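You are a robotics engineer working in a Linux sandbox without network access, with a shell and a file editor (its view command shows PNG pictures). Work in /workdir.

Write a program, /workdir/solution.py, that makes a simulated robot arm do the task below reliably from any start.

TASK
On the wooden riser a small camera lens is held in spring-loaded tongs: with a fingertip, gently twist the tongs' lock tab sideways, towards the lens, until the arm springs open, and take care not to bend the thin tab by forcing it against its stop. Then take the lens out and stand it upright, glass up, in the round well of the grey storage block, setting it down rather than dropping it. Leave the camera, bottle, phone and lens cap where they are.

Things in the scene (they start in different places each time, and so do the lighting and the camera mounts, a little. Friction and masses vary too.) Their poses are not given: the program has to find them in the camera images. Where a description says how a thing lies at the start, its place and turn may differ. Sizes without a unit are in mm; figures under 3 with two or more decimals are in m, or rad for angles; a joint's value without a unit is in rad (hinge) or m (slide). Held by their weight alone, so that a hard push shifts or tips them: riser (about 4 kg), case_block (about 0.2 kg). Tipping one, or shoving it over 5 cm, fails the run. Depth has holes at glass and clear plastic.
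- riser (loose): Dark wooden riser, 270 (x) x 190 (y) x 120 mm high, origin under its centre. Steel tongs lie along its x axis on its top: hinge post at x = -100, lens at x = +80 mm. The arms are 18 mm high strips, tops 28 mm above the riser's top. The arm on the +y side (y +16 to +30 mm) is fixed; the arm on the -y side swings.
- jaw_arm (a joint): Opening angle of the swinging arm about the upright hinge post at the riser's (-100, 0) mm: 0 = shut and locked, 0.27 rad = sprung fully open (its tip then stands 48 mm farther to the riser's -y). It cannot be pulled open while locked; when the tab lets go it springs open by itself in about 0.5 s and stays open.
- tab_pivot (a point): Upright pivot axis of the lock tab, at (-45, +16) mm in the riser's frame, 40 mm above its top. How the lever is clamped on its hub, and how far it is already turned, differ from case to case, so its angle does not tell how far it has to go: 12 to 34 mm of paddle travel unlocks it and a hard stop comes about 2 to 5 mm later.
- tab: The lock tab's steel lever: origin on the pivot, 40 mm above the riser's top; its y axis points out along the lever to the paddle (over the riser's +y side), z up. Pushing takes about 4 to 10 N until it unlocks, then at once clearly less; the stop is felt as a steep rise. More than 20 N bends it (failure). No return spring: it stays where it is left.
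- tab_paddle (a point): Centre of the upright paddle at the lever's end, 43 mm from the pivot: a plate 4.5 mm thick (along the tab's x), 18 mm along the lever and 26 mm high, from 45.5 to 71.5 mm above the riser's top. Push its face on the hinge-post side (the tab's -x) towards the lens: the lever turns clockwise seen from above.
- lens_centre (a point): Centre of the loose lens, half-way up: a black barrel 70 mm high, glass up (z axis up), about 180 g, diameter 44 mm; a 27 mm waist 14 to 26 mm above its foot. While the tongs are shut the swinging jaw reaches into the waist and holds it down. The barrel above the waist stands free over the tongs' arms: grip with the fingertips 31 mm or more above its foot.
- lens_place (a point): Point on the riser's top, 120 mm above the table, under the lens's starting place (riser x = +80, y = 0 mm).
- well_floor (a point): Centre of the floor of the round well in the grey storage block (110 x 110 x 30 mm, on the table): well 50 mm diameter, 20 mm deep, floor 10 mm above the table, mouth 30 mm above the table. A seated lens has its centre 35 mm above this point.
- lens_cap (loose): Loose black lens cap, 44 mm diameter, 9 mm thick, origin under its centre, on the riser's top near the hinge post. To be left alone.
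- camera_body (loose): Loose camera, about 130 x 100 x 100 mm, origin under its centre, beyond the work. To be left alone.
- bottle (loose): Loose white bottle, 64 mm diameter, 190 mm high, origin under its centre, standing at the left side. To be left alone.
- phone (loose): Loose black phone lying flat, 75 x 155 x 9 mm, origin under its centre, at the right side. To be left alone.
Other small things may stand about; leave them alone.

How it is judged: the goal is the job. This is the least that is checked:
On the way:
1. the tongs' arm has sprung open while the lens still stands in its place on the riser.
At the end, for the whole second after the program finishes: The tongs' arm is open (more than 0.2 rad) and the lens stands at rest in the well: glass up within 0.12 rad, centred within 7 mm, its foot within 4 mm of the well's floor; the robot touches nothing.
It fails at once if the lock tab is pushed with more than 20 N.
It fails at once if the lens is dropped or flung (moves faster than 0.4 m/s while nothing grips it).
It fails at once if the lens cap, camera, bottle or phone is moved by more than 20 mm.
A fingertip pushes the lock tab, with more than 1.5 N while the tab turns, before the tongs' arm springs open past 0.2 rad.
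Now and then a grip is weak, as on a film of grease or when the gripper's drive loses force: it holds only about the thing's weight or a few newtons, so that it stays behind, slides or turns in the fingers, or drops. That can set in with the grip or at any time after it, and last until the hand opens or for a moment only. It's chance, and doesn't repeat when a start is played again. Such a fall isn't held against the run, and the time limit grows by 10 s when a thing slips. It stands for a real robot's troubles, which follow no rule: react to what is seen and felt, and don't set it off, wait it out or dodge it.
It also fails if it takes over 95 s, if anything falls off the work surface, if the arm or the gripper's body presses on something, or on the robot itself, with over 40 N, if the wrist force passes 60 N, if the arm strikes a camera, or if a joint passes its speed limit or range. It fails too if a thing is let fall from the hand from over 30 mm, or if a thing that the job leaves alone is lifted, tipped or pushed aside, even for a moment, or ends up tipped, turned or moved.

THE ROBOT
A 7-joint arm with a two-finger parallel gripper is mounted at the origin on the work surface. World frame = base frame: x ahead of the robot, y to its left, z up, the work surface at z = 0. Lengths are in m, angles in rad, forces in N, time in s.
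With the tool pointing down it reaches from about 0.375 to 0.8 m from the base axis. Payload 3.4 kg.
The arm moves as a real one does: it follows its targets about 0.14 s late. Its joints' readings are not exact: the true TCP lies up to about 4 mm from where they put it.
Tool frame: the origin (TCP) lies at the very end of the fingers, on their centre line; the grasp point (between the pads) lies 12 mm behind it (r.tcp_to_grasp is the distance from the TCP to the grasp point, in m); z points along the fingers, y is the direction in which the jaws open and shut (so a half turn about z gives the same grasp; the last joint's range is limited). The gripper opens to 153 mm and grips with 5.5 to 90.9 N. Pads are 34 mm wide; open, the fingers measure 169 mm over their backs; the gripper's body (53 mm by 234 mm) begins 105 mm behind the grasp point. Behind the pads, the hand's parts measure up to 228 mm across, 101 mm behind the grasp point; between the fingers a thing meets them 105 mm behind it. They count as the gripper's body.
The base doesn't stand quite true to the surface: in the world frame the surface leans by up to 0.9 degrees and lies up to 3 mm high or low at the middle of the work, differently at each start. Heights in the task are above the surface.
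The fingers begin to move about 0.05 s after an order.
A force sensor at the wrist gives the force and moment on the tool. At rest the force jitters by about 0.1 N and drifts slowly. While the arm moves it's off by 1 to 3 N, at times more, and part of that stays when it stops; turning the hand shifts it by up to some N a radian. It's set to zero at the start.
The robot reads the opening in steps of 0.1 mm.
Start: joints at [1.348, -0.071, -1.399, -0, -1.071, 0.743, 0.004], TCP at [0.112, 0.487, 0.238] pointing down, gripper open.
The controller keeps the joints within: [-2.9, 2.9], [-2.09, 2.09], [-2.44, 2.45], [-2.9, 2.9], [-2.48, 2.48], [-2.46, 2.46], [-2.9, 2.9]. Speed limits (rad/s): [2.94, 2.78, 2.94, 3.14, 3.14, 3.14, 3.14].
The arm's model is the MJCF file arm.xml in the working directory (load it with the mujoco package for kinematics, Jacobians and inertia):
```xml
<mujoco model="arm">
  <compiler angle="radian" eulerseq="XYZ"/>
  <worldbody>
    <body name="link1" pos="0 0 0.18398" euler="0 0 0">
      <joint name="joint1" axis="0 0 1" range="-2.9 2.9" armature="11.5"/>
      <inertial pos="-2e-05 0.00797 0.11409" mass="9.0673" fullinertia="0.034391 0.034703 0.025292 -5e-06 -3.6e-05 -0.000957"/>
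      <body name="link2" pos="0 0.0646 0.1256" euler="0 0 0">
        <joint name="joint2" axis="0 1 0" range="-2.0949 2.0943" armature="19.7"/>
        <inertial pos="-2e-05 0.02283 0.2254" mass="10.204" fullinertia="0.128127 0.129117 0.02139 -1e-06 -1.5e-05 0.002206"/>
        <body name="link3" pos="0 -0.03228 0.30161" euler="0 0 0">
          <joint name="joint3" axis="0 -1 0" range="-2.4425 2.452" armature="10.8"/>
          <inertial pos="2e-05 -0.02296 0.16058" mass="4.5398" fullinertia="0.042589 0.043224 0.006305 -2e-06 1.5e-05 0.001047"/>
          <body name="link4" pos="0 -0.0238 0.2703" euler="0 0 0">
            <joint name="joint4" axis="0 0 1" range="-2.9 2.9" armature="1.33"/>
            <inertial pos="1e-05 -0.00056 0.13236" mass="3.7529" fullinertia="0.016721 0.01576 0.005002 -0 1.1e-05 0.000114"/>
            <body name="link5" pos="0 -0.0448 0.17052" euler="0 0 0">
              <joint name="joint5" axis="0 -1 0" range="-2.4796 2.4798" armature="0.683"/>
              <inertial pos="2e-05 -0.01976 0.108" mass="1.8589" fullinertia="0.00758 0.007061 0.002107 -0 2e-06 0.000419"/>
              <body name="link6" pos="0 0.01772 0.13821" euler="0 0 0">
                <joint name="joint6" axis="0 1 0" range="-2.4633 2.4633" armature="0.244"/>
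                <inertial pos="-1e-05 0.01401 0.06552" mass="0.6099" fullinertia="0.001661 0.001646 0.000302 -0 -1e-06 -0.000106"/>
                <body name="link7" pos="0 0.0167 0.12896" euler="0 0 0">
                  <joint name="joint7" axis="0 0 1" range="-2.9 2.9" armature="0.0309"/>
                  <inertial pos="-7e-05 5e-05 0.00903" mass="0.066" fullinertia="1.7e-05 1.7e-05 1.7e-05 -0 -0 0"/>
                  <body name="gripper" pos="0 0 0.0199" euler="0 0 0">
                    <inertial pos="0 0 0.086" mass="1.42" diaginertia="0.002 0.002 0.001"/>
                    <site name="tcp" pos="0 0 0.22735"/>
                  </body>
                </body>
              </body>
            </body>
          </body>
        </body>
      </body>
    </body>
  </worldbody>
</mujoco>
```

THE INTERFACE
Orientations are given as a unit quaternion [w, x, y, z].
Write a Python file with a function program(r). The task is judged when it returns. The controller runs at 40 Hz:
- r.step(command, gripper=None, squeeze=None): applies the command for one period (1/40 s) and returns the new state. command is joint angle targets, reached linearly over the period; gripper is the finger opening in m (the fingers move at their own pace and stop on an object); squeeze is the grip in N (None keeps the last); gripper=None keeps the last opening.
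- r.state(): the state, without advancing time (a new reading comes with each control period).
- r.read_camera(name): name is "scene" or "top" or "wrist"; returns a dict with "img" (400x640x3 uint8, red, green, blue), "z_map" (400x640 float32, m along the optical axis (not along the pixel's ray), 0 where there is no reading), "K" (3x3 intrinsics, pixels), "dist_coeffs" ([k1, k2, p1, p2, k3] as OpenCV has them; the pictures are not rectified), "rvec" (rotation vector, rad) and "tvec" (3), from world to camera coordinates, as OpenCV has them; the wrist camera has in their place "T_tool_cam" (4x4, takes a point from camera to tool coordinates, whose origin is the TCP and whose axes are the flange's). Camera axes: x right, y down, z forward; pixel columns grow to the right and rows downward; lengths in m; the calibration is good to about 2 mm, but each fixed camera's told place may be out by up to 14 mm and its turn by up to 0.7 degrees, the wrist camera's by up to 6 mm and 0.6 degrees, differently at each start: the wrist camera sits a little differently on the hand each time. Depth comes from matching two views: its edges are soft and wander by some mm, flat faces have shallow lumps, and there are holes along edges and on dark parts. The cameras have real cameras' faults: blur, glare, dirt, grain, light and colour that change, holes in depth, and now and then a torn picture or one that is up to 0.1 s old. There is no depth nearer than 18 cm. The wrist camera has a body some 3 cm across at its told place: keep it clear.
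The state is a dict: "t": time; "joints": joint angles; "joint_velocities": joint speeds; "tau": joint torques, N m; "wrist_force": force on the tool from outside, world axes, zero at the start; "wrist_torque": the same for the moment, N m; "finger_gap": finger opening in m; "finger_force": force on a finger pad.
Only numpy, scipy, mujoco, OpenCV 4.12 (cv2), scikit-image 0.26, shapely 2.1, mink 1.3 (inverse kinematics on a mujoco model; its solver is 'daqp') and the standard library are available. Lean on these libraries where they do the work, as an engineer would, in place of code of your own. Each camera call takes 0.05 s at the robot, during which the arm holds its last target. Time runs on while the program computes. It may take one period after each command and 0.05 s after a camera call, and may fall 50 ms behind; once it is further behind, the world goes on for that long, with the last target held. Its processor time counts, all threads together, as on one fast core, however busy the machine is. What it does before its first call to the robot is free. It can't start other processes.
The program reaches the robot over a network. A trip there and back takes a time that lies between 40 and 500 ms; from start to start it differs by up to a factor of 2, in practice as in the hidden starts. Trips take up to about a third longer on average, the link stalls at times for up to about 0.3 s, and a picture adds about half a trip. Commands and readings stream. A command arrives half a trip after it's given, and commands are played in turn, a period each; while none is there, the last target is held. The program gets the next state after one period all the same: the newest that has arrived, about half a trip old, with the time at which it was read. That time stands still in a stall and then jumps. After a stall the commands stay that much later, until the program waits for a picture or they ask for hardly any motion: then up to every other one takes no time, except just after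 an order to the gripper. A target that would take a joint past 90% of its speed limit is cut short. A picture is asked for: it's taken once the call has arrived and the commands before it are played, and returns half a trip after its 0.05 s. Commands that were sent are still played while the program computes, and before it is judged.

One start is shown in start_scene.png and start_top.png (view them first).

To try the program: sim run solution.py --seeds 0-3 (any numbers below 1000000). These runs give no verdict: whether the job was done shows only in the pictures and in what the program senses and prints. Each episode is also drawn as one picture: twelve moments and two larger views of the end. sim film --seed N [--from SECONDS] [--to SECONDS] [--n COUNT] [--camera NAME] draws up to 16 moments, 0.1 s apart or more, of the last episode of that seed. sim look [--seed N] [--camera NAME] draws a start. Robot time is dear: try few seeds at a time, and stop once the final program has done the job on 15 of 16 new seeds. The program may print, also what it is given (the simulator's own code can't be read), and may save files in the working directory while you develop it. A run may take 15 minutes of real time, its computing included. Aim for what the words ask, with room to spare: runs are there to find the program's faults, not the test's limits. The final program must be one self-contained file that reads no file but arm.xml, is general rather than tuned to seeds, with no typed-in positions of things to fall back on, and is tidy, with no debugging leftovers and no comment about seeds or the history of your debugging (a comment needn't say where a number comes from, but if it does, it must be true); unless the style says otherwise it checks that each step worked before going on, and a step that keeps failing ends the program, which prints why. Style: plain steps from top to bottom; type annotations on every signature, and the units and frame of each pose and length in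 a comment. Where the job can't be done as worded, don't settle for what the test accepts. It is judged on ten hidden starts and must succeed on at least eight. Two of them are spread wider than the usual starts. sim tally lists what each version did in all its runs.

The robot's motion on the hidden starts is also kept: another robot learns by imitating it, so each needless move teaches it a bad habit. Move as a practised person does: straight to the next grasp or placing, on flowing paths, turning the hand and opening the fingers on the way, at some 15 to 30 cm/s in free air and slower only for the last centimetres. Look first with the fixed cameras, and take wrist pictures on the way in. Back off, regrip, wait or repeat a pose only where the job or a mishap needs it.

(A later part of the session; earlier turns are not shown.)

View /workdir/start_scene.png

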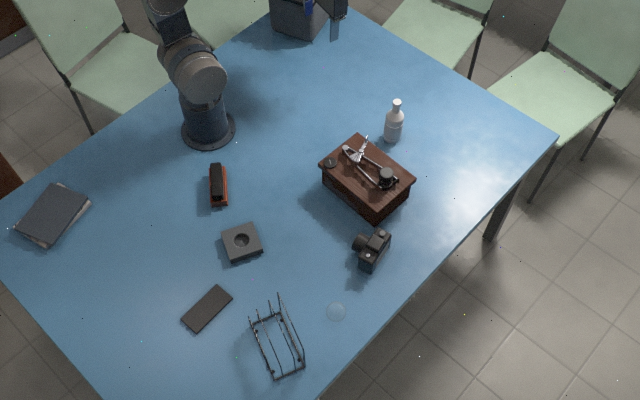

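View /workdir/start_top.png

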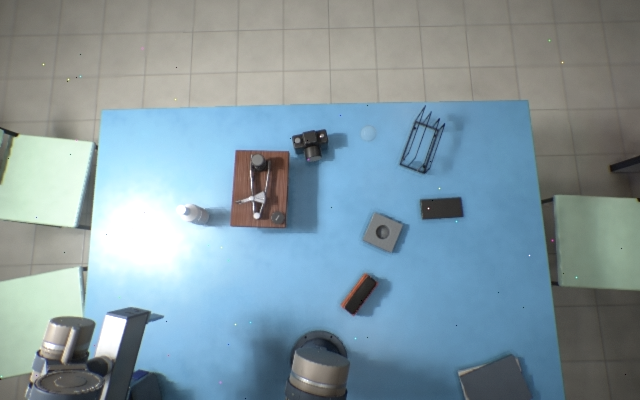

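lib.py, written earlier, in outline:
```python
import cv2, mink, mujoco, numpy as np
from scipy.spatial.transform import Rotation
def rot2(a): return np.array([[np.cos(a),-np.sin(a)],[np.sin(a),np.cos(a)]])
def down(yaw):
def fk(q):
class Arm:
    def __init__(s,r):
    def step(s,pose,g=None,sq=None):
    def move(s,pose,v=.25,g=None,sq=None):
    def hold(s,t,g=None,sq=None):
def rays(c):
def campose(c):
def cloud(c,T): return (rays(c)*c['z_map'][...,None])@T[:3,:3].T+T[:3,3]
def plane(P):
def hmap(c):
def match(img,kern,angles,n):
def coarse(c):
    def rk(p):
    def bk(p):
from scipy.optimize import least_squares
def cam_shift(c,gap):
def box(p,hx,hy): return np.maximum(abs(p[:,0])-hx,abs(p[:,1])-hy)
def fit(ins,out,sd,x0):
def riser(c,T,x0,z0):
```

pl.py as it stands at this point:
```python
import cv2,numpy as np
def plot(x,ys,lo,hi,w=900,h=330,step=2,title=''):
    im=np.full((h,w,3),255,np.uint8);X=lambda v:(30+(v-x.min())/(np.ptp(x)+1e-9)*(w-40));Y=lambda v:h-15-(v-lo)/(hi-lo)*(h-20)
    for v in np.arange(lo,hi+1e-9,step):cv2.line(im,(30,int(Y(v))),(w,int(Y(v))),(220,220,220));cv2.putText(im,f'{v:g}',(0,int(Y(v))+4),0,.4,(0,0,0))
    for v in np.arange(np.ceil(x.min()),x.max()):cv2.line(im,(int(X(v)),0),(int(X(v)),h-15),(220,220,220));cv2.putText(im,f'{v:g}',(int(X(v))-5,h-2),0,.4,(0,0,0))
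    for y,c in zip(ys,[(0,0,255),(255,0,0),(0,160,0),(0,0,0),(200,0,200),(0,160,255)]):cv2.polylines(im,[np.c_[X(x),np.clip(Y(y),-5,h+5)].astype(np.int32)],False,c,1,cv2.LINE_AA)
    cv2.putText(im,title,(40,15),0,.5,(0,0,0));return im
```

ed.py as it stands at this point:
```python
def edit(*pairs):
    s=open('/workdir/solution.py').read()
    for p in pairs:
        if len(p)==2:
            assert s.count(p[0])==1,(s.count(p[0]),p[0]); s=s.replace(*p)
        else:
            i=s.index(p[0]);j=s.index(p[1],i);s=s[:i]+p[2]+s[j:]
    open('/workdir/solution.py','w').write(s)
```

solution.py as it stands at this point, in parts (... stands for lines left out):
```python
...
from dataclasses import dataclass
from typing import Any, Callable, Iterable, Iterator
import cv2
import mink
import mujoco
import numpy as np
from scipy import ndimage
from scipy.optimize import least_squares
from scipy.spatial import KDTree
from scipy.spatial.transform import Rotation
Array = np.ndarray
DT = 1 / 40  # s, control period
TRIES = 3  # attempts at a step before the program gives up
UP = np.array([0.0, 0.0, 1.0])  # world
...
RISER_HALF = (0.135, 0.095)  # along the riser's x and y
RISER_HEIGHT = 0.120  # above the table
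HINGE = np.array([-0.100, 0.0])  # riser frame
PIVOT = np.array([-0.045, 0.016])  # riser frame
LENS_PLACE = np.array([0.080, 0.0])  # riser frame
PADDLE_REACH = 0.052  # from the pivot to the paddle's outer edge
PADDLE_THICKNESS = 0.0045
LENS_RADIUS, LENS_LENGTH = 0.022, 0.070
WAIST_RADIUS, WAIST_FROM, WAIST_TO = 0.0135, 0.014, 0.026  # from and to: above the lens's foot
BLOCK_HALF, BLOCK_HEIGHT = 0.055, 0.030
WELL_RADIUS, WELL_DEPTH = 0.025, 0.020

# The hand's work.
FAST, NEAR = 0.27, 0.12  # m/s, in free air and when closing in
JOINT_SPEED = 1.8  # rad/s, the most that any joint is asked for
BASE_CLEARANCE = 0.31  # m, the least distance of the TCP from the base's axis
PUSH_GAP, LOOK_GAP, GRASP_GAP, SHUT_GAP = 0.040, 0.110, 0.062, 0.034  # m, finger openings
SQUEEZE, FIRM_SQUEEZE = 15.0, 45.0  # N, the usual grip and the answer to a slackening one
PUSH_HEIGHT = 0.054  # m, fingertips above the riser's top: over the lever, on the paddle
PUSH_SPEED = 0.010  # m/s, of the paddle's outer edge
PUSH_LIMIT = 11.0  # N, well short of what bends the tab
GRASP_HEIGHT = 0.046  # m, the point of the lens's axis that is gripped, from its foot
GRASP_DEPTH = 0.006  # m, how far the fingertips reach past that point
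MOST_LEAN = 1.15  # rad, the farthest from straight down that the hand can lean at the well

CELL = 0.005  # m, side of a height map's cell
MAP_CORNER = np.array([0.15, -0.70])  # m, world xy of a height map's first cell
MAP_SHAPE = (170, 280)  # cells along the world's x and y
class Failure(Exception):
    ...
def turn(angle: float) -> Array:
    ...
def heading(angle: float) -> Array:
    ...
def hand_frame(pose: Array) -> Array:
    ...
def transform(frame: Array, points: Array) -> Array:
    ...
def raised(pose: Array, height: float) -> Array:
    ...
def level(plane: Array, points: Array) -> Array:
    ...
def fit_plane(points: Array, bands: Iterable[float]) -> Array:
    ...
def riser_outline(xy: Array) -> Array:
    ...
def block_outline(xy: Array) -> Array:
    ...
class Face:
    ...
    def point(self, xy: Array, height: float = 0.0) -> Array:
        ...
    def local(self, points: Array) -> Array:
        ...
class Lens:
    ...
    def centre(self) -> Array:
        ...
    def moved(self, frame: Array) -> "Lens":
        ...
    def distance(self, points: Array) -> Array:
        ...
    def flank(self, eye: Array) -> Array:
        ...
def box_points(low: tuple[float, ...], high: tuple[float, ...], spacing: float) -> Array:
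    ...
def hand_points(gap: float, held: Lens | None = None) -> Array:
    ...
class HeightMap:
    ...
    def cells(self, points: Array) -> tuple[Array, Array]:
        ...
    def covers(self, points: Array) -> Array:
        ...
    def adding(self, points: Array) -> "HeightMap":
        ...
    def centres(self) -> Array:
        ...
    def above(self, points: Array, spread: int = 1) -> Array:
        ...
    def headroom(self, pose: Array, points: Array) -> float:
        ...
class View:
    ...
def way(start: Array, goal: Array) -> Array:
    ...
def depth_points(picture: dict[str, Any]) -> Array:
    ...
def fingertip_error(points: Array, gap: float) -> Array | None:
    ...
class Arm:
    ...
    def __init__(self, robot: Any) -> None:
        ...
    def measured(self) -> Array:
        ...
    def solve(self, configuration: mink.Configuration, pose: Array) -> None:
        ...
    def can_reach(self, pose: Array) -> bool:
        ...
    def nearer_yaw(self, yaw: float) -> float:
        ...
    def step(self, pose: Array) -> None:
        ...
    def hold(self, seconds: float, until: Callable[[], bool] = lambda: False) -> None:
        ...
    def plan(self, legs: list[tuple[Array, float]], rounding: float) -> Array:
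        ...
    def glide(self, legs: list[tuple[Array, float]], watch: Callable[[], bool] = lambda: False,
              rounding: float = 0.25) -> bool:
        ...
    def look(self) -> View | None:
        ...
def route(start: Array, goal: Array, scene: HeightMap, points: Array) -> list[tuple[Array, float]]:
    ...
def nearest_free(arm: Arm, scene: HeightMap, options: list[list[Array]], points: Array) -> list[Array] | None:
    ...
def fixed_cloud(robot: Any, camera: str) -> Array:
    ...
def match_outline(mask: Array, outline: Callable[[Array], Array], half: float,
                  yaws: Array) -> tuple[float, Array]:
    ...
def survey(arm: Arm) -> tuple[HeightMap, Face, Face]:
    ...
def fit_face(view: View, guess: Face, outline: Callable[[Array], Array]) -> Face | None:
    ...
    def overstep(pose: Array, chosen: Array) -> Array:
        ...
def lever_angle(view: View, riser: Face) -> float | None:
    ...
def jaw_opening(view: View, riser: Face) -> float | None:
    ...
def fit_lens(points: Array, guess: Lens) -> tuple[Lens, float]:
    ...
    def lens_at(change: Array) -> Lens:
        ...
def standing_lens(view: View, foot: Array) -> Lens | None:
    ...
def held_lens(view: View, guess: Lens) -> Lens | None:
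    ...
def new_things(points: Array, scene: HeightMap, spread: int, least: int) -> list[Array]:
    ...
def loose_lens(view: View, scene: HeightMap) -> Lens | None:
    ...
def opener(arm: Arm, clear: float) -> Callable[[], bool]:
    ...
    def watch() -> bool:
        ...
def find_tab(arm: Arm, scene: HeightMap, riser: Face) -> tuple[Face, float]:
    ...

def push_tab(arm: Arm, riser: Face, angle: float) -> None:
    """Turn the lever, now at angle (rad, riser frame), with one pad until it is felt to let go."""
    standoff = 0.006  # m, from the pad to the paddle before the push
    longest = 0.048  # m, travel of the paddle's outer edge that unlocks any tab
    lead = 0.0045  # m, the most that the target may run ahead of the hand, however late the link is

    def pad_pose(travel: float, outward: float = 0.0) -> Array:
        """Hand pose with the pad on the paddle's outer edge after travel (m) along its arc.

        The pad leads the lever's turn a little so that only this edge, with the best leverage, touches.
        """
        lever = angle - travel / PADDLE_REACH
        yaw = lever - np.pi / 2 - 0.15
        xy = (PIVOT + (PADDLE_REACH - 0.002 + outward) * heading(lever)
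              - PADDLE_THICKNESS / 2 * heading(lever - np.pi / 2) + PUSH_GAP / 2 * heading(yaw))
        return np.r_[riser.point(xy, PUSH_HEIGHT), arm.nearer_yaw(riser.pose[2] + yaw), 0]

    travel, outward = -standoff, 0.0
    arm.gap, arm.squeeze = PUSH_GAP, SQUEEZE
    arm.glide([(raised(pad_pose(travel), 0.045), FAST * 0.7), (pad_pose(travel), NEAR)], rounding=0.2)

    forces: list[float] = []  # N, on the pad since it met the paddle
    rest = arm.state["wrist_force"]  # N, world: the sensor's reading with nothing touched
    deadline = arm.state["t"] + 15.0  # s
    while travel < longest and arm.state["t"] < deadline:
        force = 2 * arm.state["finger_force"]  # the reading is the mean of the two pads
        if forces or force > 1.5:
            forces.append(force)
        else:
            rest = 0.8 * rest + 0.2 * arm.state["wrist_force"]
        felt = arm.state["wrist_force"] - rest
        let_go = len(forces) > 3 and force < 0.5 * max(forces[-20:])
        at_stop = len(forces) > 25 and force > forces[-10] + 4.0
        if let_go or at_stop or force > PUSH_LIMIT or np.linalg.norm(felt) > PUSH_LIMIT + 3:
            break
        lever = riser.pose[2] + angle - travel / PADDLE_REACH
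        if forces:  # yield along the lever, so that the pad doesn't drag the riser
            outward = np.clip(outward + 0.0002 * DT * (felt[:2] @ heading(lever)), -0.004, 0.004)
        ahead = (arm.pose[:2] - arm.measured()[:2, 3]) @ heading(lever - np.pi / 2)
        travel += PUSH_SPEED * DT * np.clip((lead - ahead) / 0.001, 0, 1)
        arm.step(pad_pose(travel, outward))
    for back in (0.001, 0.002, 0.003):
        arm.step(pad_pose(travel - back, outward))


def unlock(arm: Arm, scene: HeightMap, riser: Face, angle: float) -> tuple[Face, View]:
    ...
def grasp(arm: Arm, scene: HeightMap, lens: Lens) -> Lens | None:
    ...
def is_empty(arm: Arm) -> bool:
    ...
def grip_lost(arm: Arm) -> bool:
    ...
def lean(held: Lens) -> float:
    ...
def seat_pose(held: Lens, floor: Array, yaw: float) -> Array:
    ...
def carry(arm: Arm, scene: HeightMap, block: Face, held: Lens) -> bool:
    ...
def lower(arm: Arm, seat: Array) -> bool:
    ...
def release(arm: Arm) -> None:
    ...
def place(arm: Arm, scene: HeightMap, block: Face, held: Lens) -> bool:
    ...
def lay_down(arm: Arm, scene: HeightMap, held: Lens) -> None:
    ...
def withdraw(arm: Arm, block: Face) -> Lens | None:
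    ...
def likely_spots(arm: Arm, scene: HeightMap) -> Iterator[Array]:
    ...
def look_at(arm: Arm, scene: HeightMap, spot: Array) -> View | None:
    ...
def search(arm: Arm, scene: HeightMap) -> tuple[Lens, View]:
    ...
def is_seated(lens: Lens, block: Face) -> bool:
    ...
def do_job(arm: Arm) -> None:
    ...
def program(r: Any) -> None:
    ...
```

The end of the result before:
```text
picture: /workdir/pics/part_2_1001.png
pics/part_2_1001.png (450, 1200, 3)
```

```bash
cd /workdir; for s in $(seq 1000 1015); do sim film --seed $s --from 0.5 --to 12 --n 2 --camera scene; done > /tmp/films.txt; python - <<'E'
import cv2,numpy as np
I=[]
for l in open('/tmp/films.txt'):
    f=l.split()[-1];im=cv2.imread(f);a,b=im[:,:600].astype(int),im[:,600:].astype(int)
    d=np.clip(128+(a-b).mean(2)*3,0,255).astype(np.uint8)[90:380,130:480];d=cv2.resize(d,None,fx=1.37,fy=1.37);cv2.putText(d,f[-8:-4],(5,20),0,.7,0,2);I.append(d)
cv2.imwrite('m.png',np.vstack([np.hstack(I[i:i+4]) for i in range(0,16,4)]))
E
```

View /workdir/m.png

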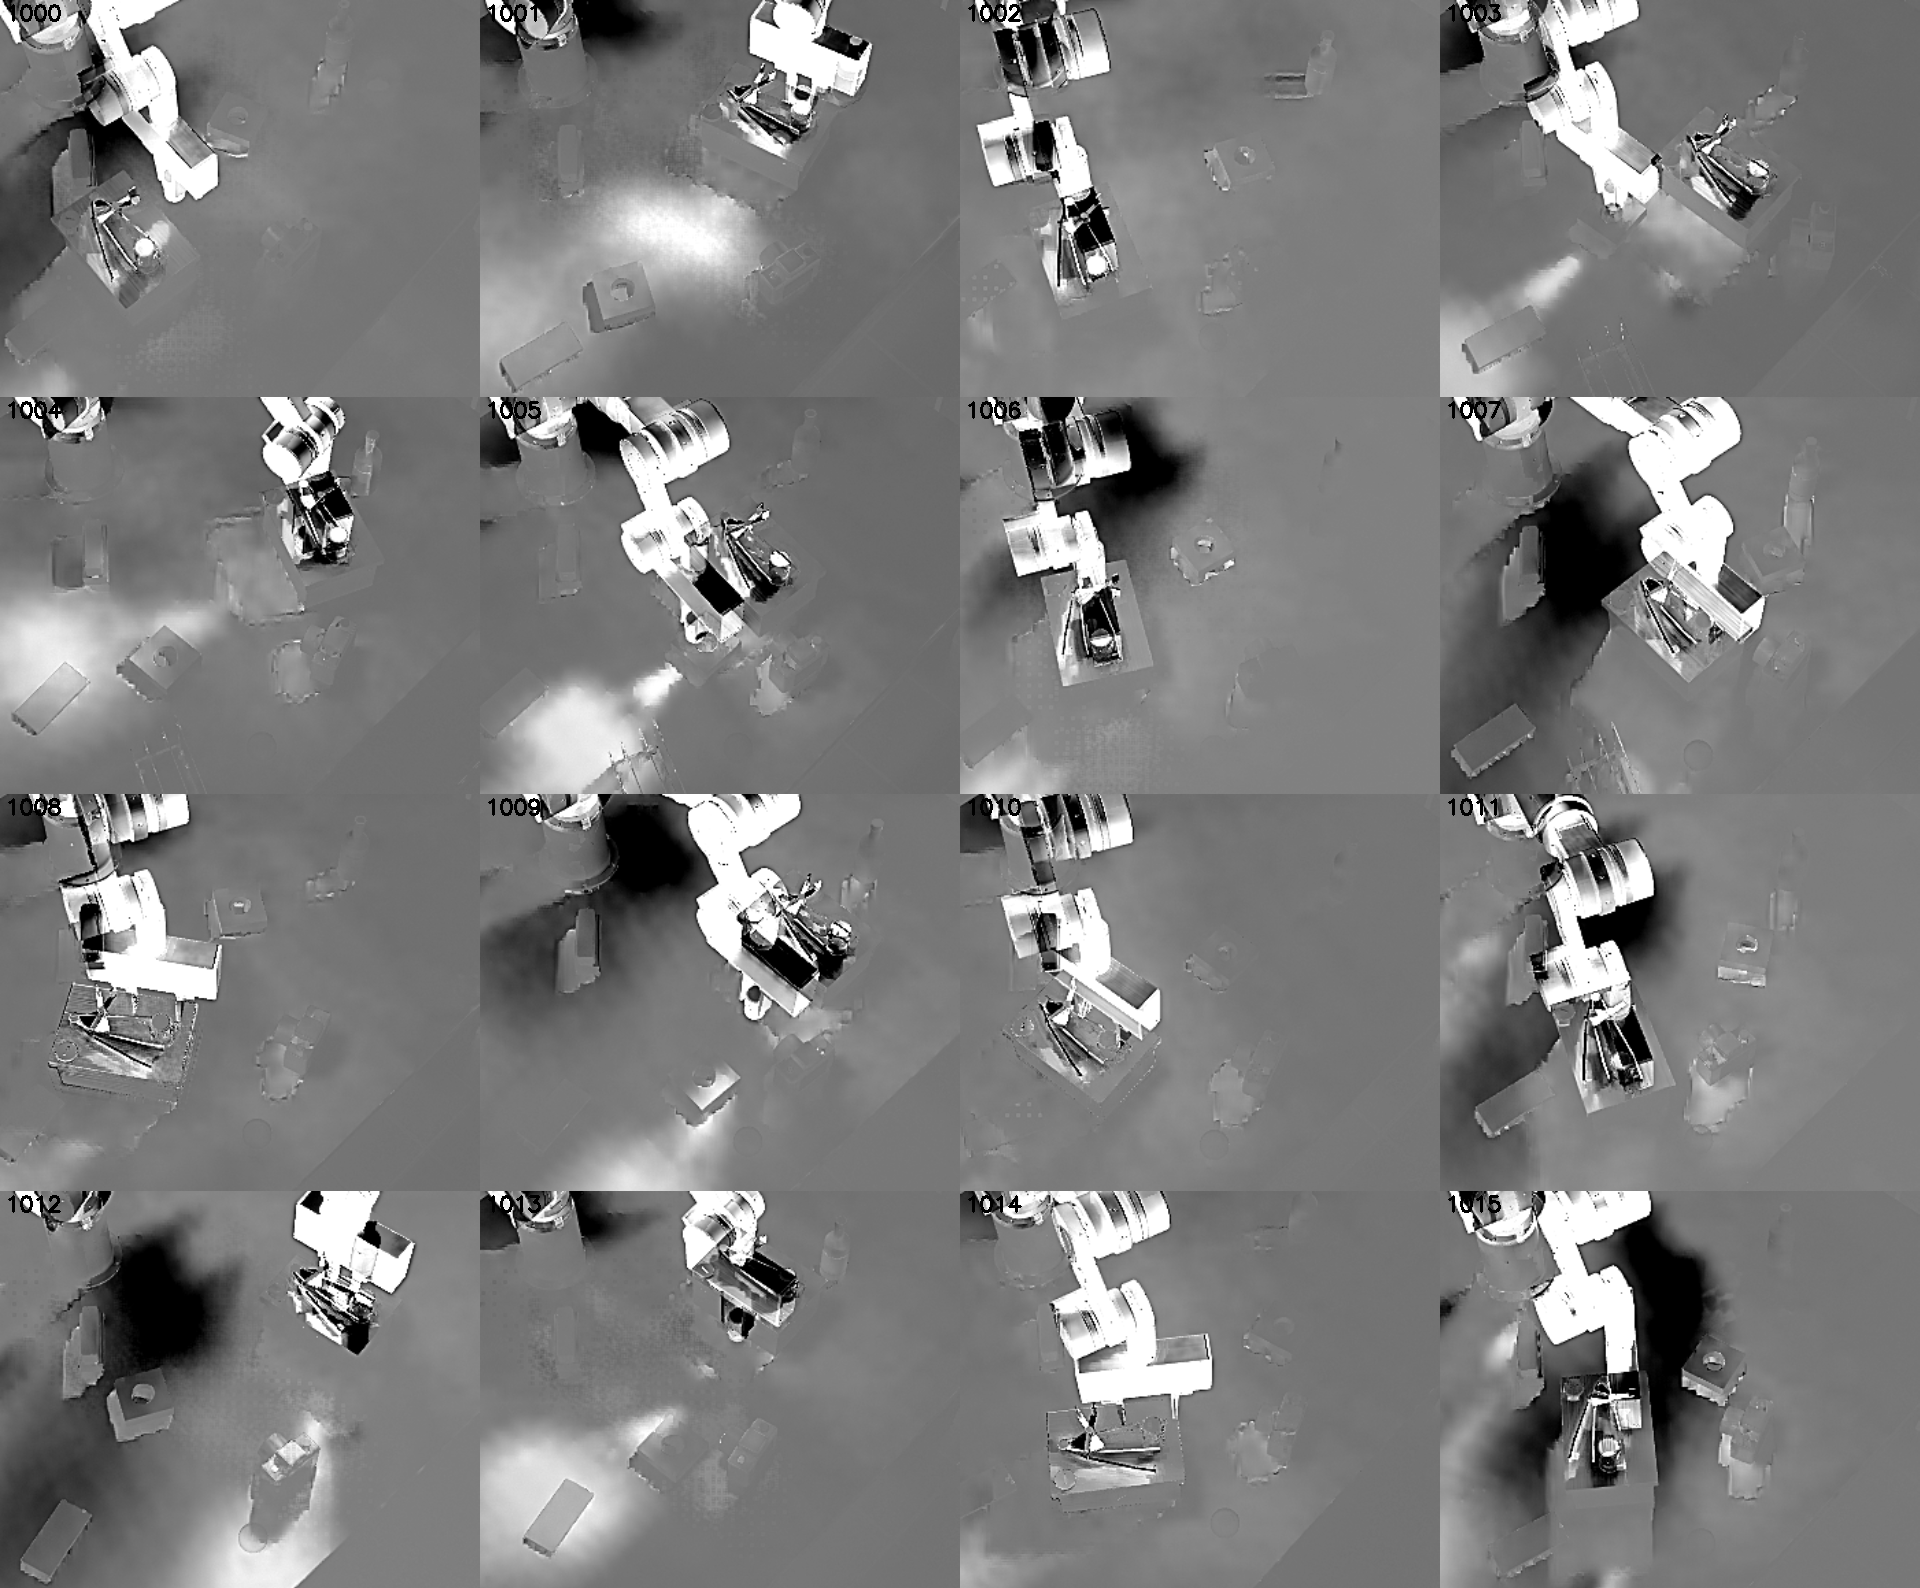

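```bash
cd /workdir; cp solution.py solution_v15.py; cat > x_show.py <<'E'

_wrap('fit_face',True)
E
cat > vp.py <<'E'
import lib,glob,pickle,sys,numpy as np,cv2
from pl import plot
rows=[]
for f in sorted(glob.glob('data/run_*'))[-int(sys.argv[1]):]:
    d=pickle.load(open(f,'rb'));L=[l for l in d['log'] if l[1]==.04][25:-10];t=np.array([l[3]['t'] for l in L]);F=np.array([l[3]['wrist_force'] for l in L]);ff=np.array([2*l[3]['finger_force'] for l in L])
    i=np.argmax(ff>.5);F=F-F[i-12:i-2].mean(0);y=np.array([l[4][3] for l in L])+.15;n=np.c_[np.cos(y),np.sin(y)];u=np.c_[-np.sin(y),np.cos(y)]
    rows.append(plot(t,[-(F[:,:2]*n).sum(1),F[:,2],(F[:,:2]*u).sum(1),ff,np.hypot(*F[:,:2].T)],-5,9,1400,400,1,f))
cv2.imwrite('m.png',np.vstack(rows))
E
python mkdev.py x_show.py; sim run dev.py --seeds 1008 | grep -v drawn; python vp.py 3
```

View /workdir/m.png

```text
seed 1008: ran (20.79 s, 0.47 s of it while the program computed)
  peaks (forces smoothed over 0.04 s; joint_speed as a share of its limit): {'wrist_N': 5.67, 'joint_speed': 0.38}
  printed:
    4.6-4.6 fit_face [ 0.5104 -0.2798  0.6283  0.0211  0.0107  0.1201]
    11.5-11.5 fit_face [ 0.509  -0.2771  0.6209  0.0195  0.0118  0.1184]
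    11.5-11.5 jaw_opening 0.2857828418501813
    11.5-11.5 standing_lens [ 0.5732 -0.2332  0.12   -0.0378 -0.0067  0.9993]
    11.5-12.9 grasp [ 0.   -0.    0.04 -0.    0.   -1.  ]
    12.9-15.5 carry True
    15.8-15.8 fit_face [0.3983 0.1663 0.9997 0.019  0.017  0.0313]
    15.8-15.8 held_lens [-0.0007  0.0013  0.0395 -0.0034 -0.0182 -0.9998]
    15.8-18.0 lower True
    19.4-19.4 standing_lens [ 0.3986  0.1662  0.0103 -0.0374 -0.0098  0.9993]
    DONE
    tag 216787.55 min grip -1
1 run
```

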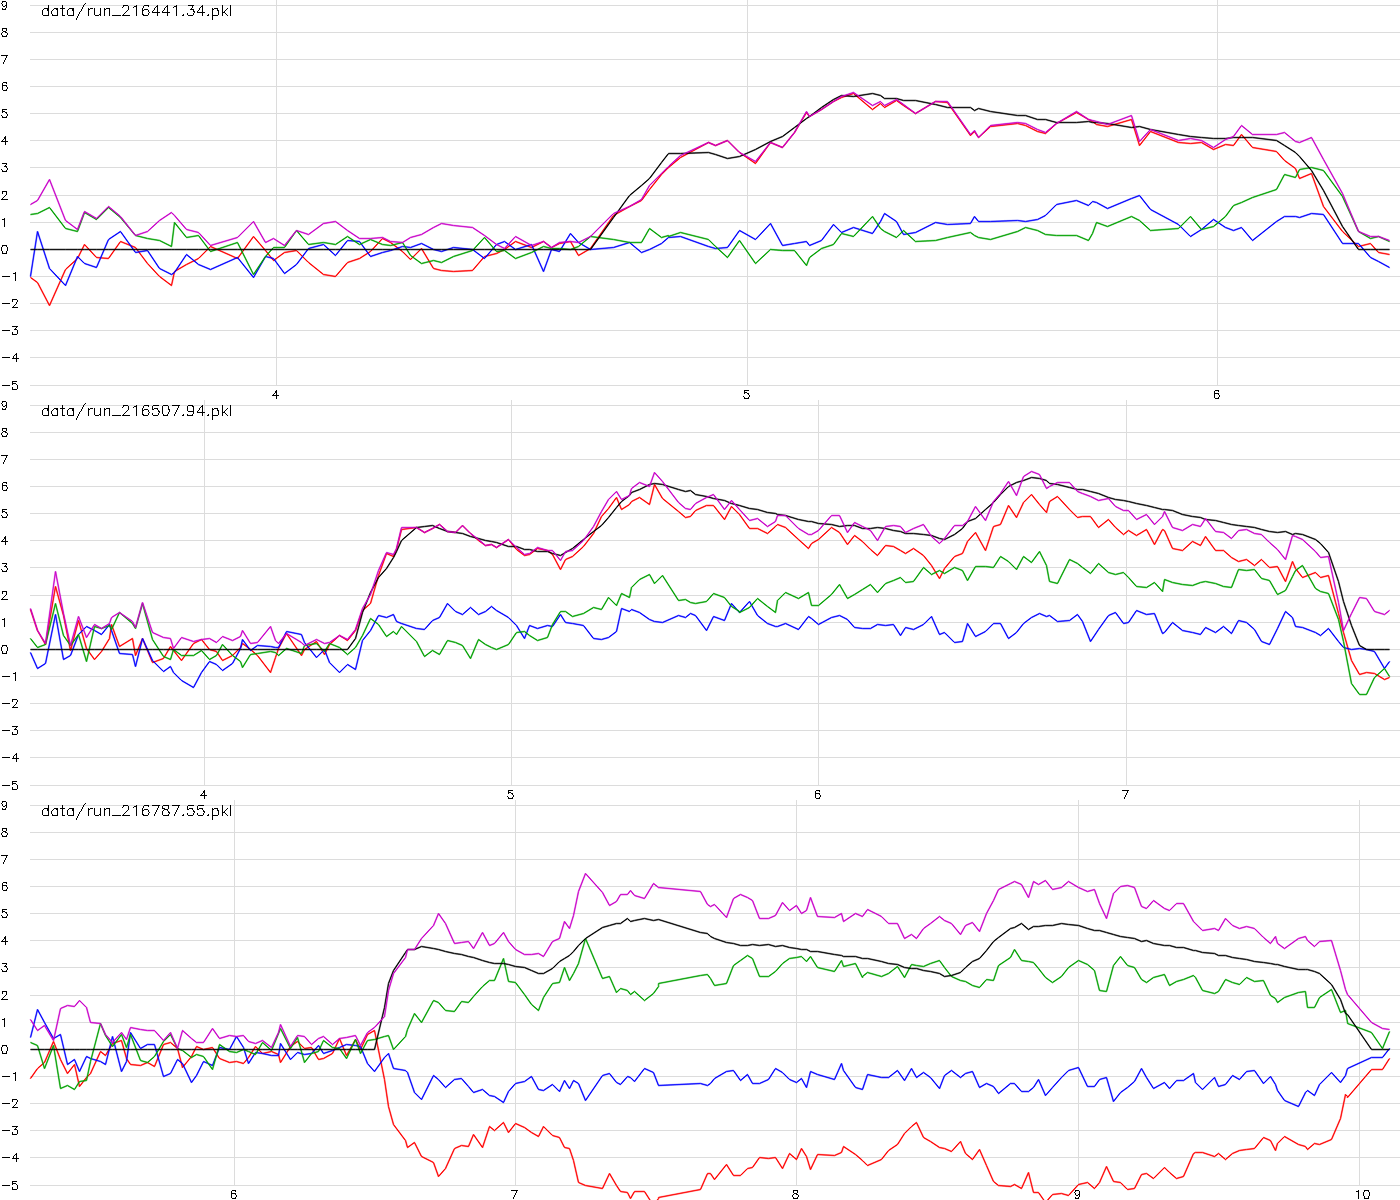

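```bash
cd /workdir; python - <<'E'
from ed import edit
edit(
("PUSH_HEIGHT = 0.054  # m, fingertips above the riser's top: over the lever, on the paddle\n",
 "PUSH_HEIGHT = 0.063  # m, fingertips above the riser's top as the push begins\nPUSH_SLOPE = 0.25  # m that they sink per m of the push, always staying above the lever\n"),
("def pad_pose(travel: float, outward: float = 0.0)","def pad_pose(travel: float)"),
("        The pad leads the lever's turn a little so that only this edge, with the best leverage, touches.\n",
 "        The pad leads the lever's turn a little so that only this edge, with the best leverage, touches.\n        It also strokes downwards, so that its friction steadies the loose riser instead of dragging it.\n"),
("0.002 + outward)","0.002)"),
("        return np.r_[riser.point(xy, PUSH_HEIGHT), arm","        height = PUSH_HEIGHT - PUSH_SLOPE * max(travel, 0.0)\n        return np.r_[riser.point(xy, height), arm"),
("travel, outward = -standoff, 0.0","travel = -standoff"),
("raised(pad_pose(travel), 0.045)","raised(pad_pose(travel), 0.036)"),
("        if forces:  # yield along","        ahead =",""),
("arm.step(pad_pose(travel, outward))","arm.step(pad_pose(travel))"),
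("pad_pose(travel - back, outward)","pad_pose(travel - back)"),
)
E
sed -i 's/y=np.array(\[l\[4\]\[3\] for l in L\])+.15;/y=np.array([l[4][3] for l in L])+.15;y=y+np.pi*(np.cos(y[0])<0);/; s/-5,9,1400/-3,11,1400/' vp.py
python mkdev.py x_show.py; sim run dev.py --seeds 1008,1014,15 | grep -E "seed|peaks|DONE|STOP|open by"; python vp.py 3; sim tally | tail -2
```

View /workdir/m.png

```text
seed 1008: ran (20.62 s, 0.44 s of it while the program computed)
  peaks (forces smoothed over 0.04 s; joint_speed as a share of its limit): {'wrist_N': 6.88, 'joint_speed': 0.39}
    DONE
seed 1014: ran (21.08 s, 0.45 s of it while the program computed)
  peaks (forces smoothed over 0.04 s; joint_speed as a share of its limit): {'wrist_N': 7.53, 'joint_speed': 0.39}
    DONE
seed 15: ran (20.17 s, 0.44 s of it while the program computed)
  peaks (forces smoothed over 0.04 s; joint_speed as a share of its limit): {'wrist_N': 9.11, 'joint_speed': 0.51}
    DONE
seed 15 drawn, picture: /workdir/pics/film_81_15.png
seed 1008 drawn, picture: /workdir/pics/film_81_1008.png
seed 1014 drawn, picture: /workdir/pics/film_81_1014.png
version 17, dev.py: 3 runs, on seeds 15,1008,1014; peak wrist force 9 N, highest fall 0 mm, largest shift of a thing to be left alone 0 mm
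The program as it stands hasn't run.
```

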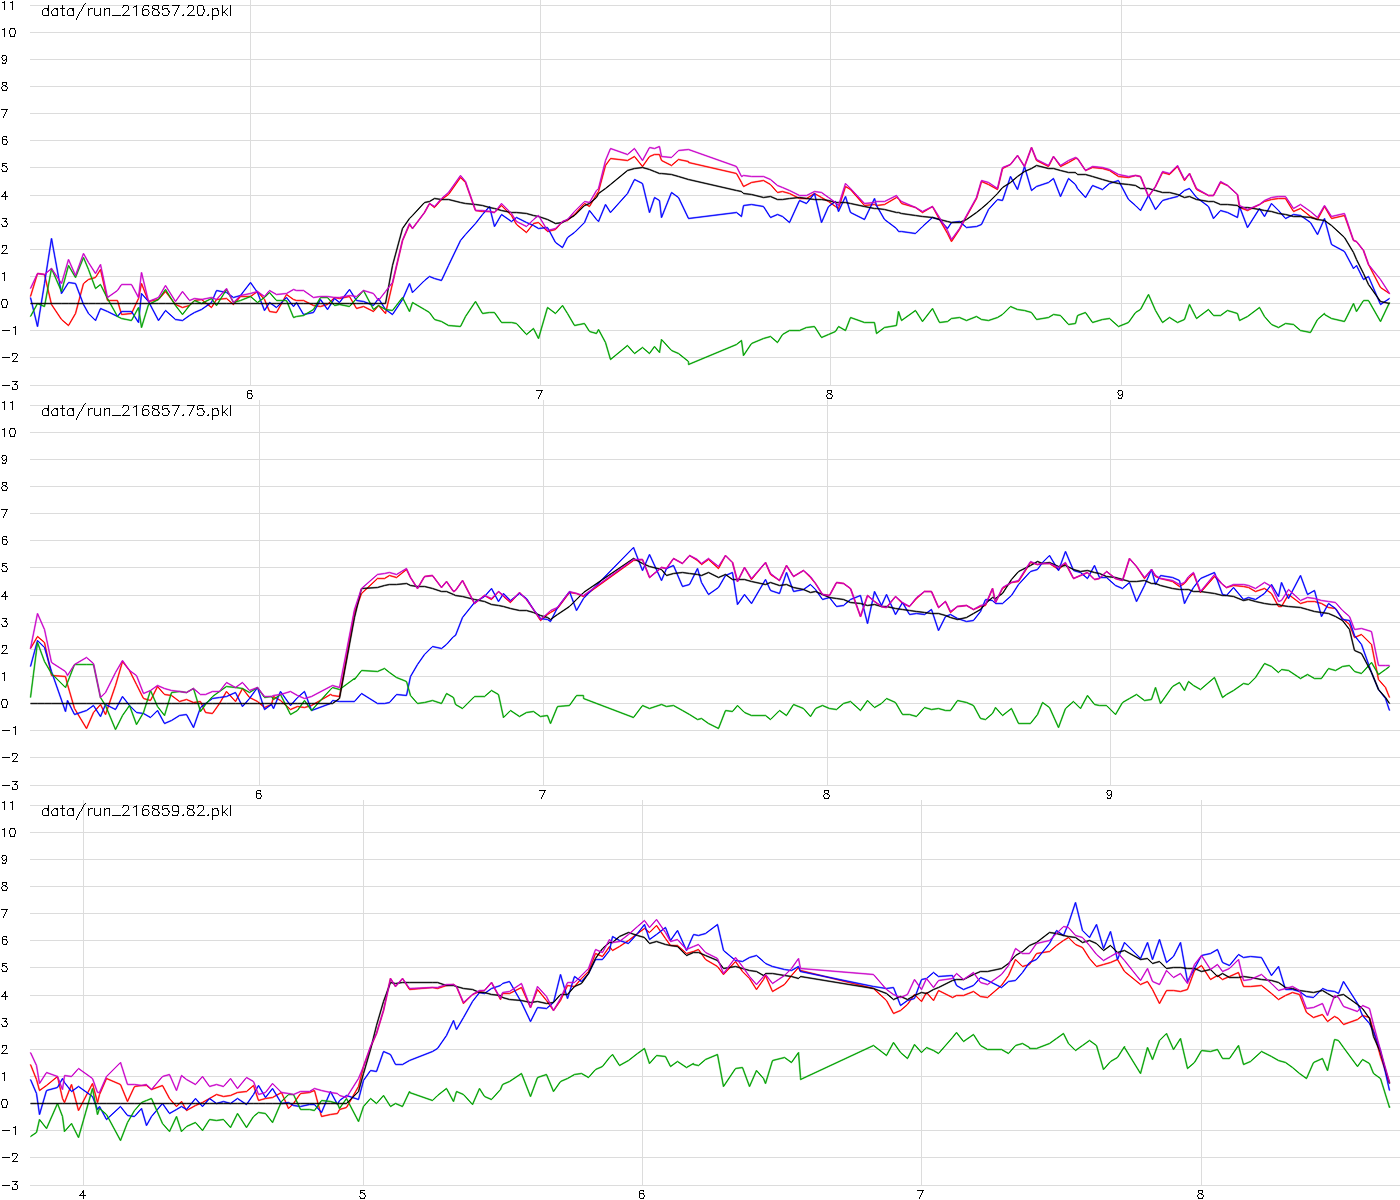

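```bash
cd /workdir; sim run solution.py --seeds 2000-2015 | grep -v -E "drawn|printed:"; sim tally | tail -1; python - <<'E'
import glob,cv2,numpy as np
I=[]
for s in range(2000,2016):
    im=cv2.imread(glob.glob(f'pics/film_*_{s}.png')[0]);a=np.hstack([im[760:1060,160:440],im[760:1060,720:1080]]);cv2.putText(a,str(s),(5,20),0,.7,(0,0,255),2);I.append(a)
I+=[I[0]*0]*2
cv2.imwrite('m.png',np.vstack([np.hstack(I[i:i+3]) for i in range(0,18,3)]))
E
```

View /workdir/m.png

```text
seed 2000: ran (19.83 s, 0.43 s of it while the program computed)
  peaks (forces smoothed over 0.04 s; joint_speed as a share of its limit): {'wrist_N': 7.59, 'joint_speed': 0.34}
    done: the tongs are open and the lens stands in the well
seed 2001: ran (20.84 s, 0.41 s of it while the program computed)
  peaks (forces smoothed over 0.04 s; joint_speed as a share of its limit): {'wrist_N': 6.61, 'joint_speed': 0.31}
    done: the tongs are open and the lens stands in the well
seed 2002: ran (20.1 s, 0.38 s of it while the program computed)
  peaks (forces smoothed over 0.04 s; joint_speed as a share of its limit): {'wrist_N': 8.2, 'joint_speed': 0.41}
    done: the tongs are open and the lens stands in the well
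seed 2003: ran (21.46 s, 0.33 s of it while the program computed)
  peaks (forces smoothed over 0.04 s; joint_speed as a share of its limit): {'wrist_N': 10.67, 'joint_speed': 0.38}
    done: the tongs are open and the lens stands in the well
seed 2004: ran (20.03 s, 0.35 s of it while the program computed)
  peaks (forces smoothed over 0.04 s; joint_speed as a share of its limit): {'wrist_N': 9.31, 'joint_speed': 0.43}
    done: the tongs are open and the lens stands in the well
seed 2005: ran (20.01 s, 0.37 s of it while the program computed)
  peaks (forces smoothed over 0.04 s; joint_speed as a share of its limit): {'wrist_N': 8.59, 'joint_speed': 0.44}
    done: the tongs are open and the lens stands in the well
seed 2006: ran (19.85 s, 0.38 s of it while the program computed)
  peaks (forces smoothed over 0.04 s; joint_speed as a share of its limit): {'wrist_N': 13.5, 'joint_speed': 0.46}
    done: the tongs are open and the lens stands in the well
seed 2007: ran (19.43 s, 0.38 s of it while the program computed)
  peaks (forces smoothed over 0.04 s; joint_speed as a share of its limit): {'wrist_N': 9.65, 'joint_speed': 0.43}
    done: the tongs are open and the lens stands in the well
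seed 2008: ran (26.56 s, 0.57 s of it while the program computed)
  peaks (forces smoothed over 0.04 s; joint_speed as a share of its limit): {'wrist_N': 8.17, 'joint_speed': 0.43}
    the lens is not in the fingers: looking for it
    done: the tongs are open and the lens stands in the well
seed 2009: ran (22.99 s, 0.56 s of it while the program computed)
  peaks (forces smoothed over 0.04 s; joint_speed as a share of its limit): {'wrist_N': 9.99, 'joint_speed': 0.41}
    the lens is not in the fingers: looking for it
    done: the tongs are open and the lens stands in the well
seed 2010: ran (18.64 s, 0.36 s of it while the program computed)
  peaks (forces smoothed over 0.04 s; joint_speed as a share of its limit): {'wrist_N': 9.54, 'joint_speed': 0.47}
    done: the tongs are open and the lens stands in the well
seed 2011: ran (20.12 s, 0.3 s of it while the program computed)
  peaks (forces smoothed over 0.04 s; joint_speed as a share of its limit): {'wrist_N': 8.45, 'joint_speed': 0.46}
    done: the tongs are open and the lens stands in the well
seed 2012: ran (18.56 s, 0.38 s of it while the program computed)
  peaks (forces smoothed over 0.04 s; joint_speed as a share of its limit): {'wrist_N': 9.32, 'joint_speed': 0.3}
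    done: the tongs are open and the lens stands in the well
seed 2013: ran (19.51 s, 0.35 s of it while the program computed)
  peaks (forces smoothed over 0.04 s; joint_speed as a share of its limit): {'wrist_N': 8.26, 'joint_speed': 0.31}
    done: the tongs are open and the lens stands in the well
seed 2014: ran (18.35 s, 0.37 s of it while the program computed)
  peaks (forces smoothed over 0.04 s; joint_speed as a share of its limit): {'wrist_N': 8.72, 'joint_speed': 0.41}
    done: the tongs are open and the lens stands in the well
seed 2015: ran (18.46 s, 0.38 s of it while the program computed)
  peaks (forces smoothed over 0.04 s; joint_speed as a share of its limit): {'wrist_N': 7.79, 'joint_speed': 0.3}
    done: the tongs are open and the lens stands in the well
16 run
version 18, solution.py as it stands: 16 runs, on seeds 2000-2015; peak wrist force 14 N, highest fall 0 mm, largest shift of a thing to be left alone 0 mm
```

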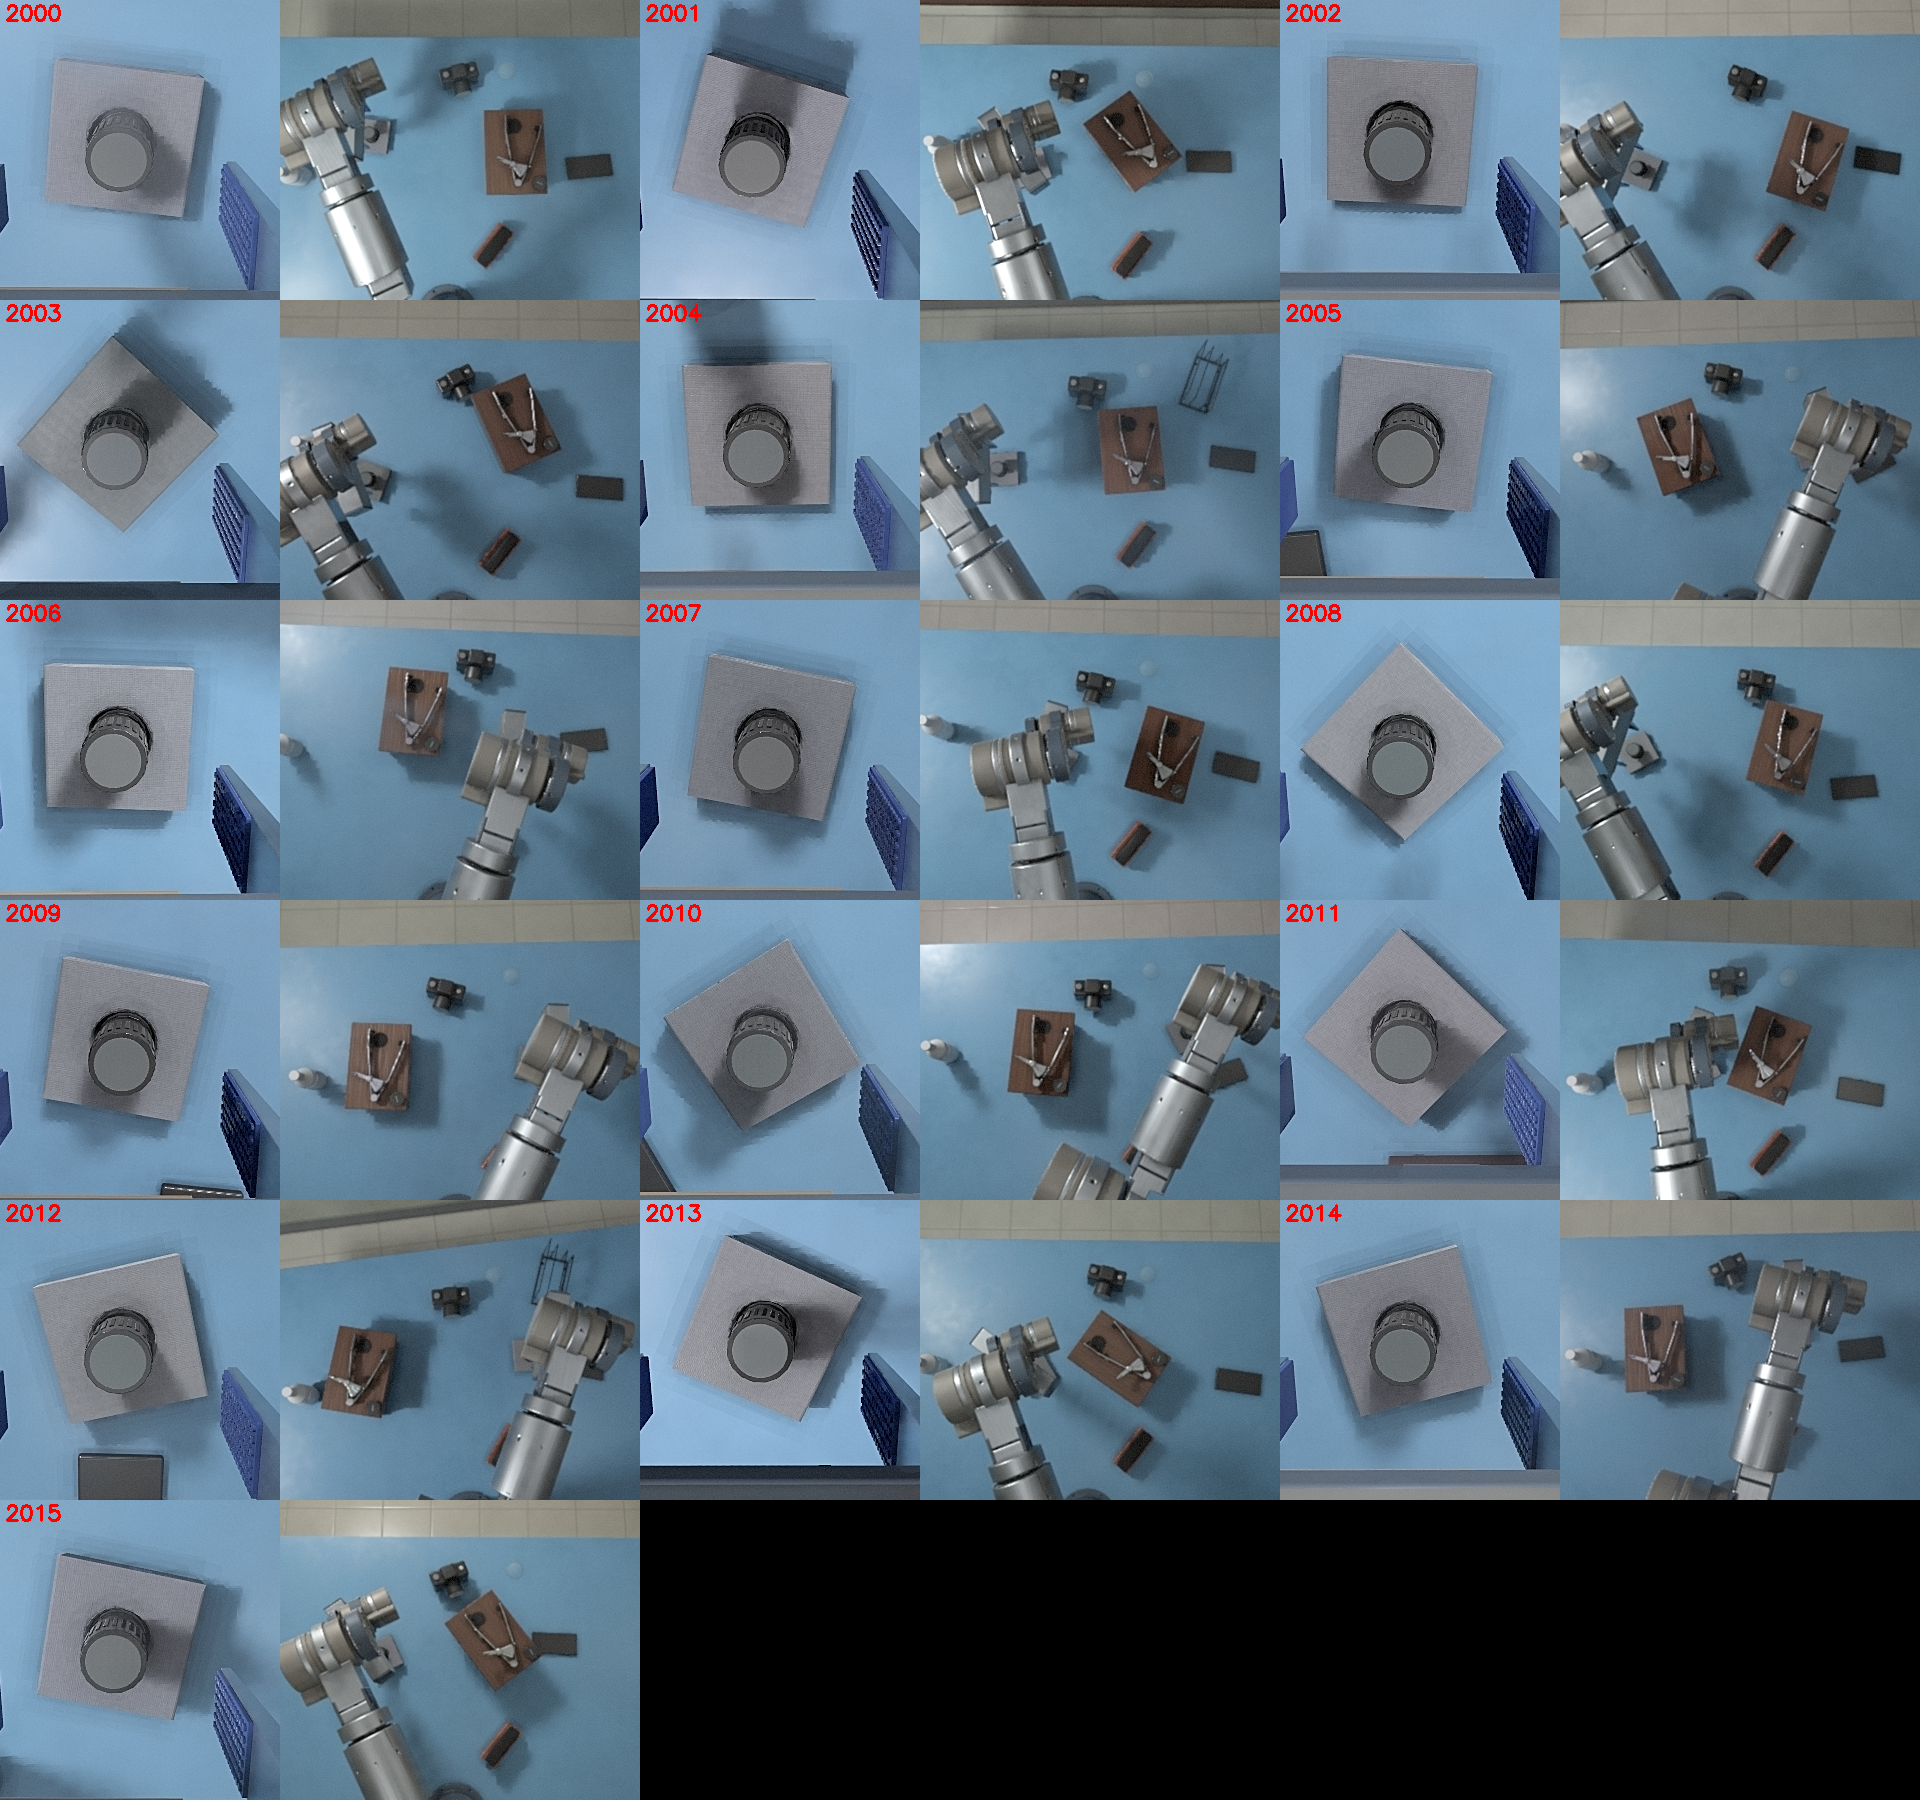

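```bash
cd /workdir; rm -rf data __pycache__ probe?.py v?.py v[lpr].py t.py t?.py x_*.py lib.py pl.py ed.py mkdev.py dev.py solution_v15.py m.png m2.png; ls; sim tally | tail -1
```

```text
arm.xml
pics
solution.py
start_scene.png
start_top.png
version 18, solution.py as it stands: 16 runs, on seeds 2000-2015; peak wrist force 14 N, highest fall 0 mm, largest shift of a thing to be left alone 0 mm
```

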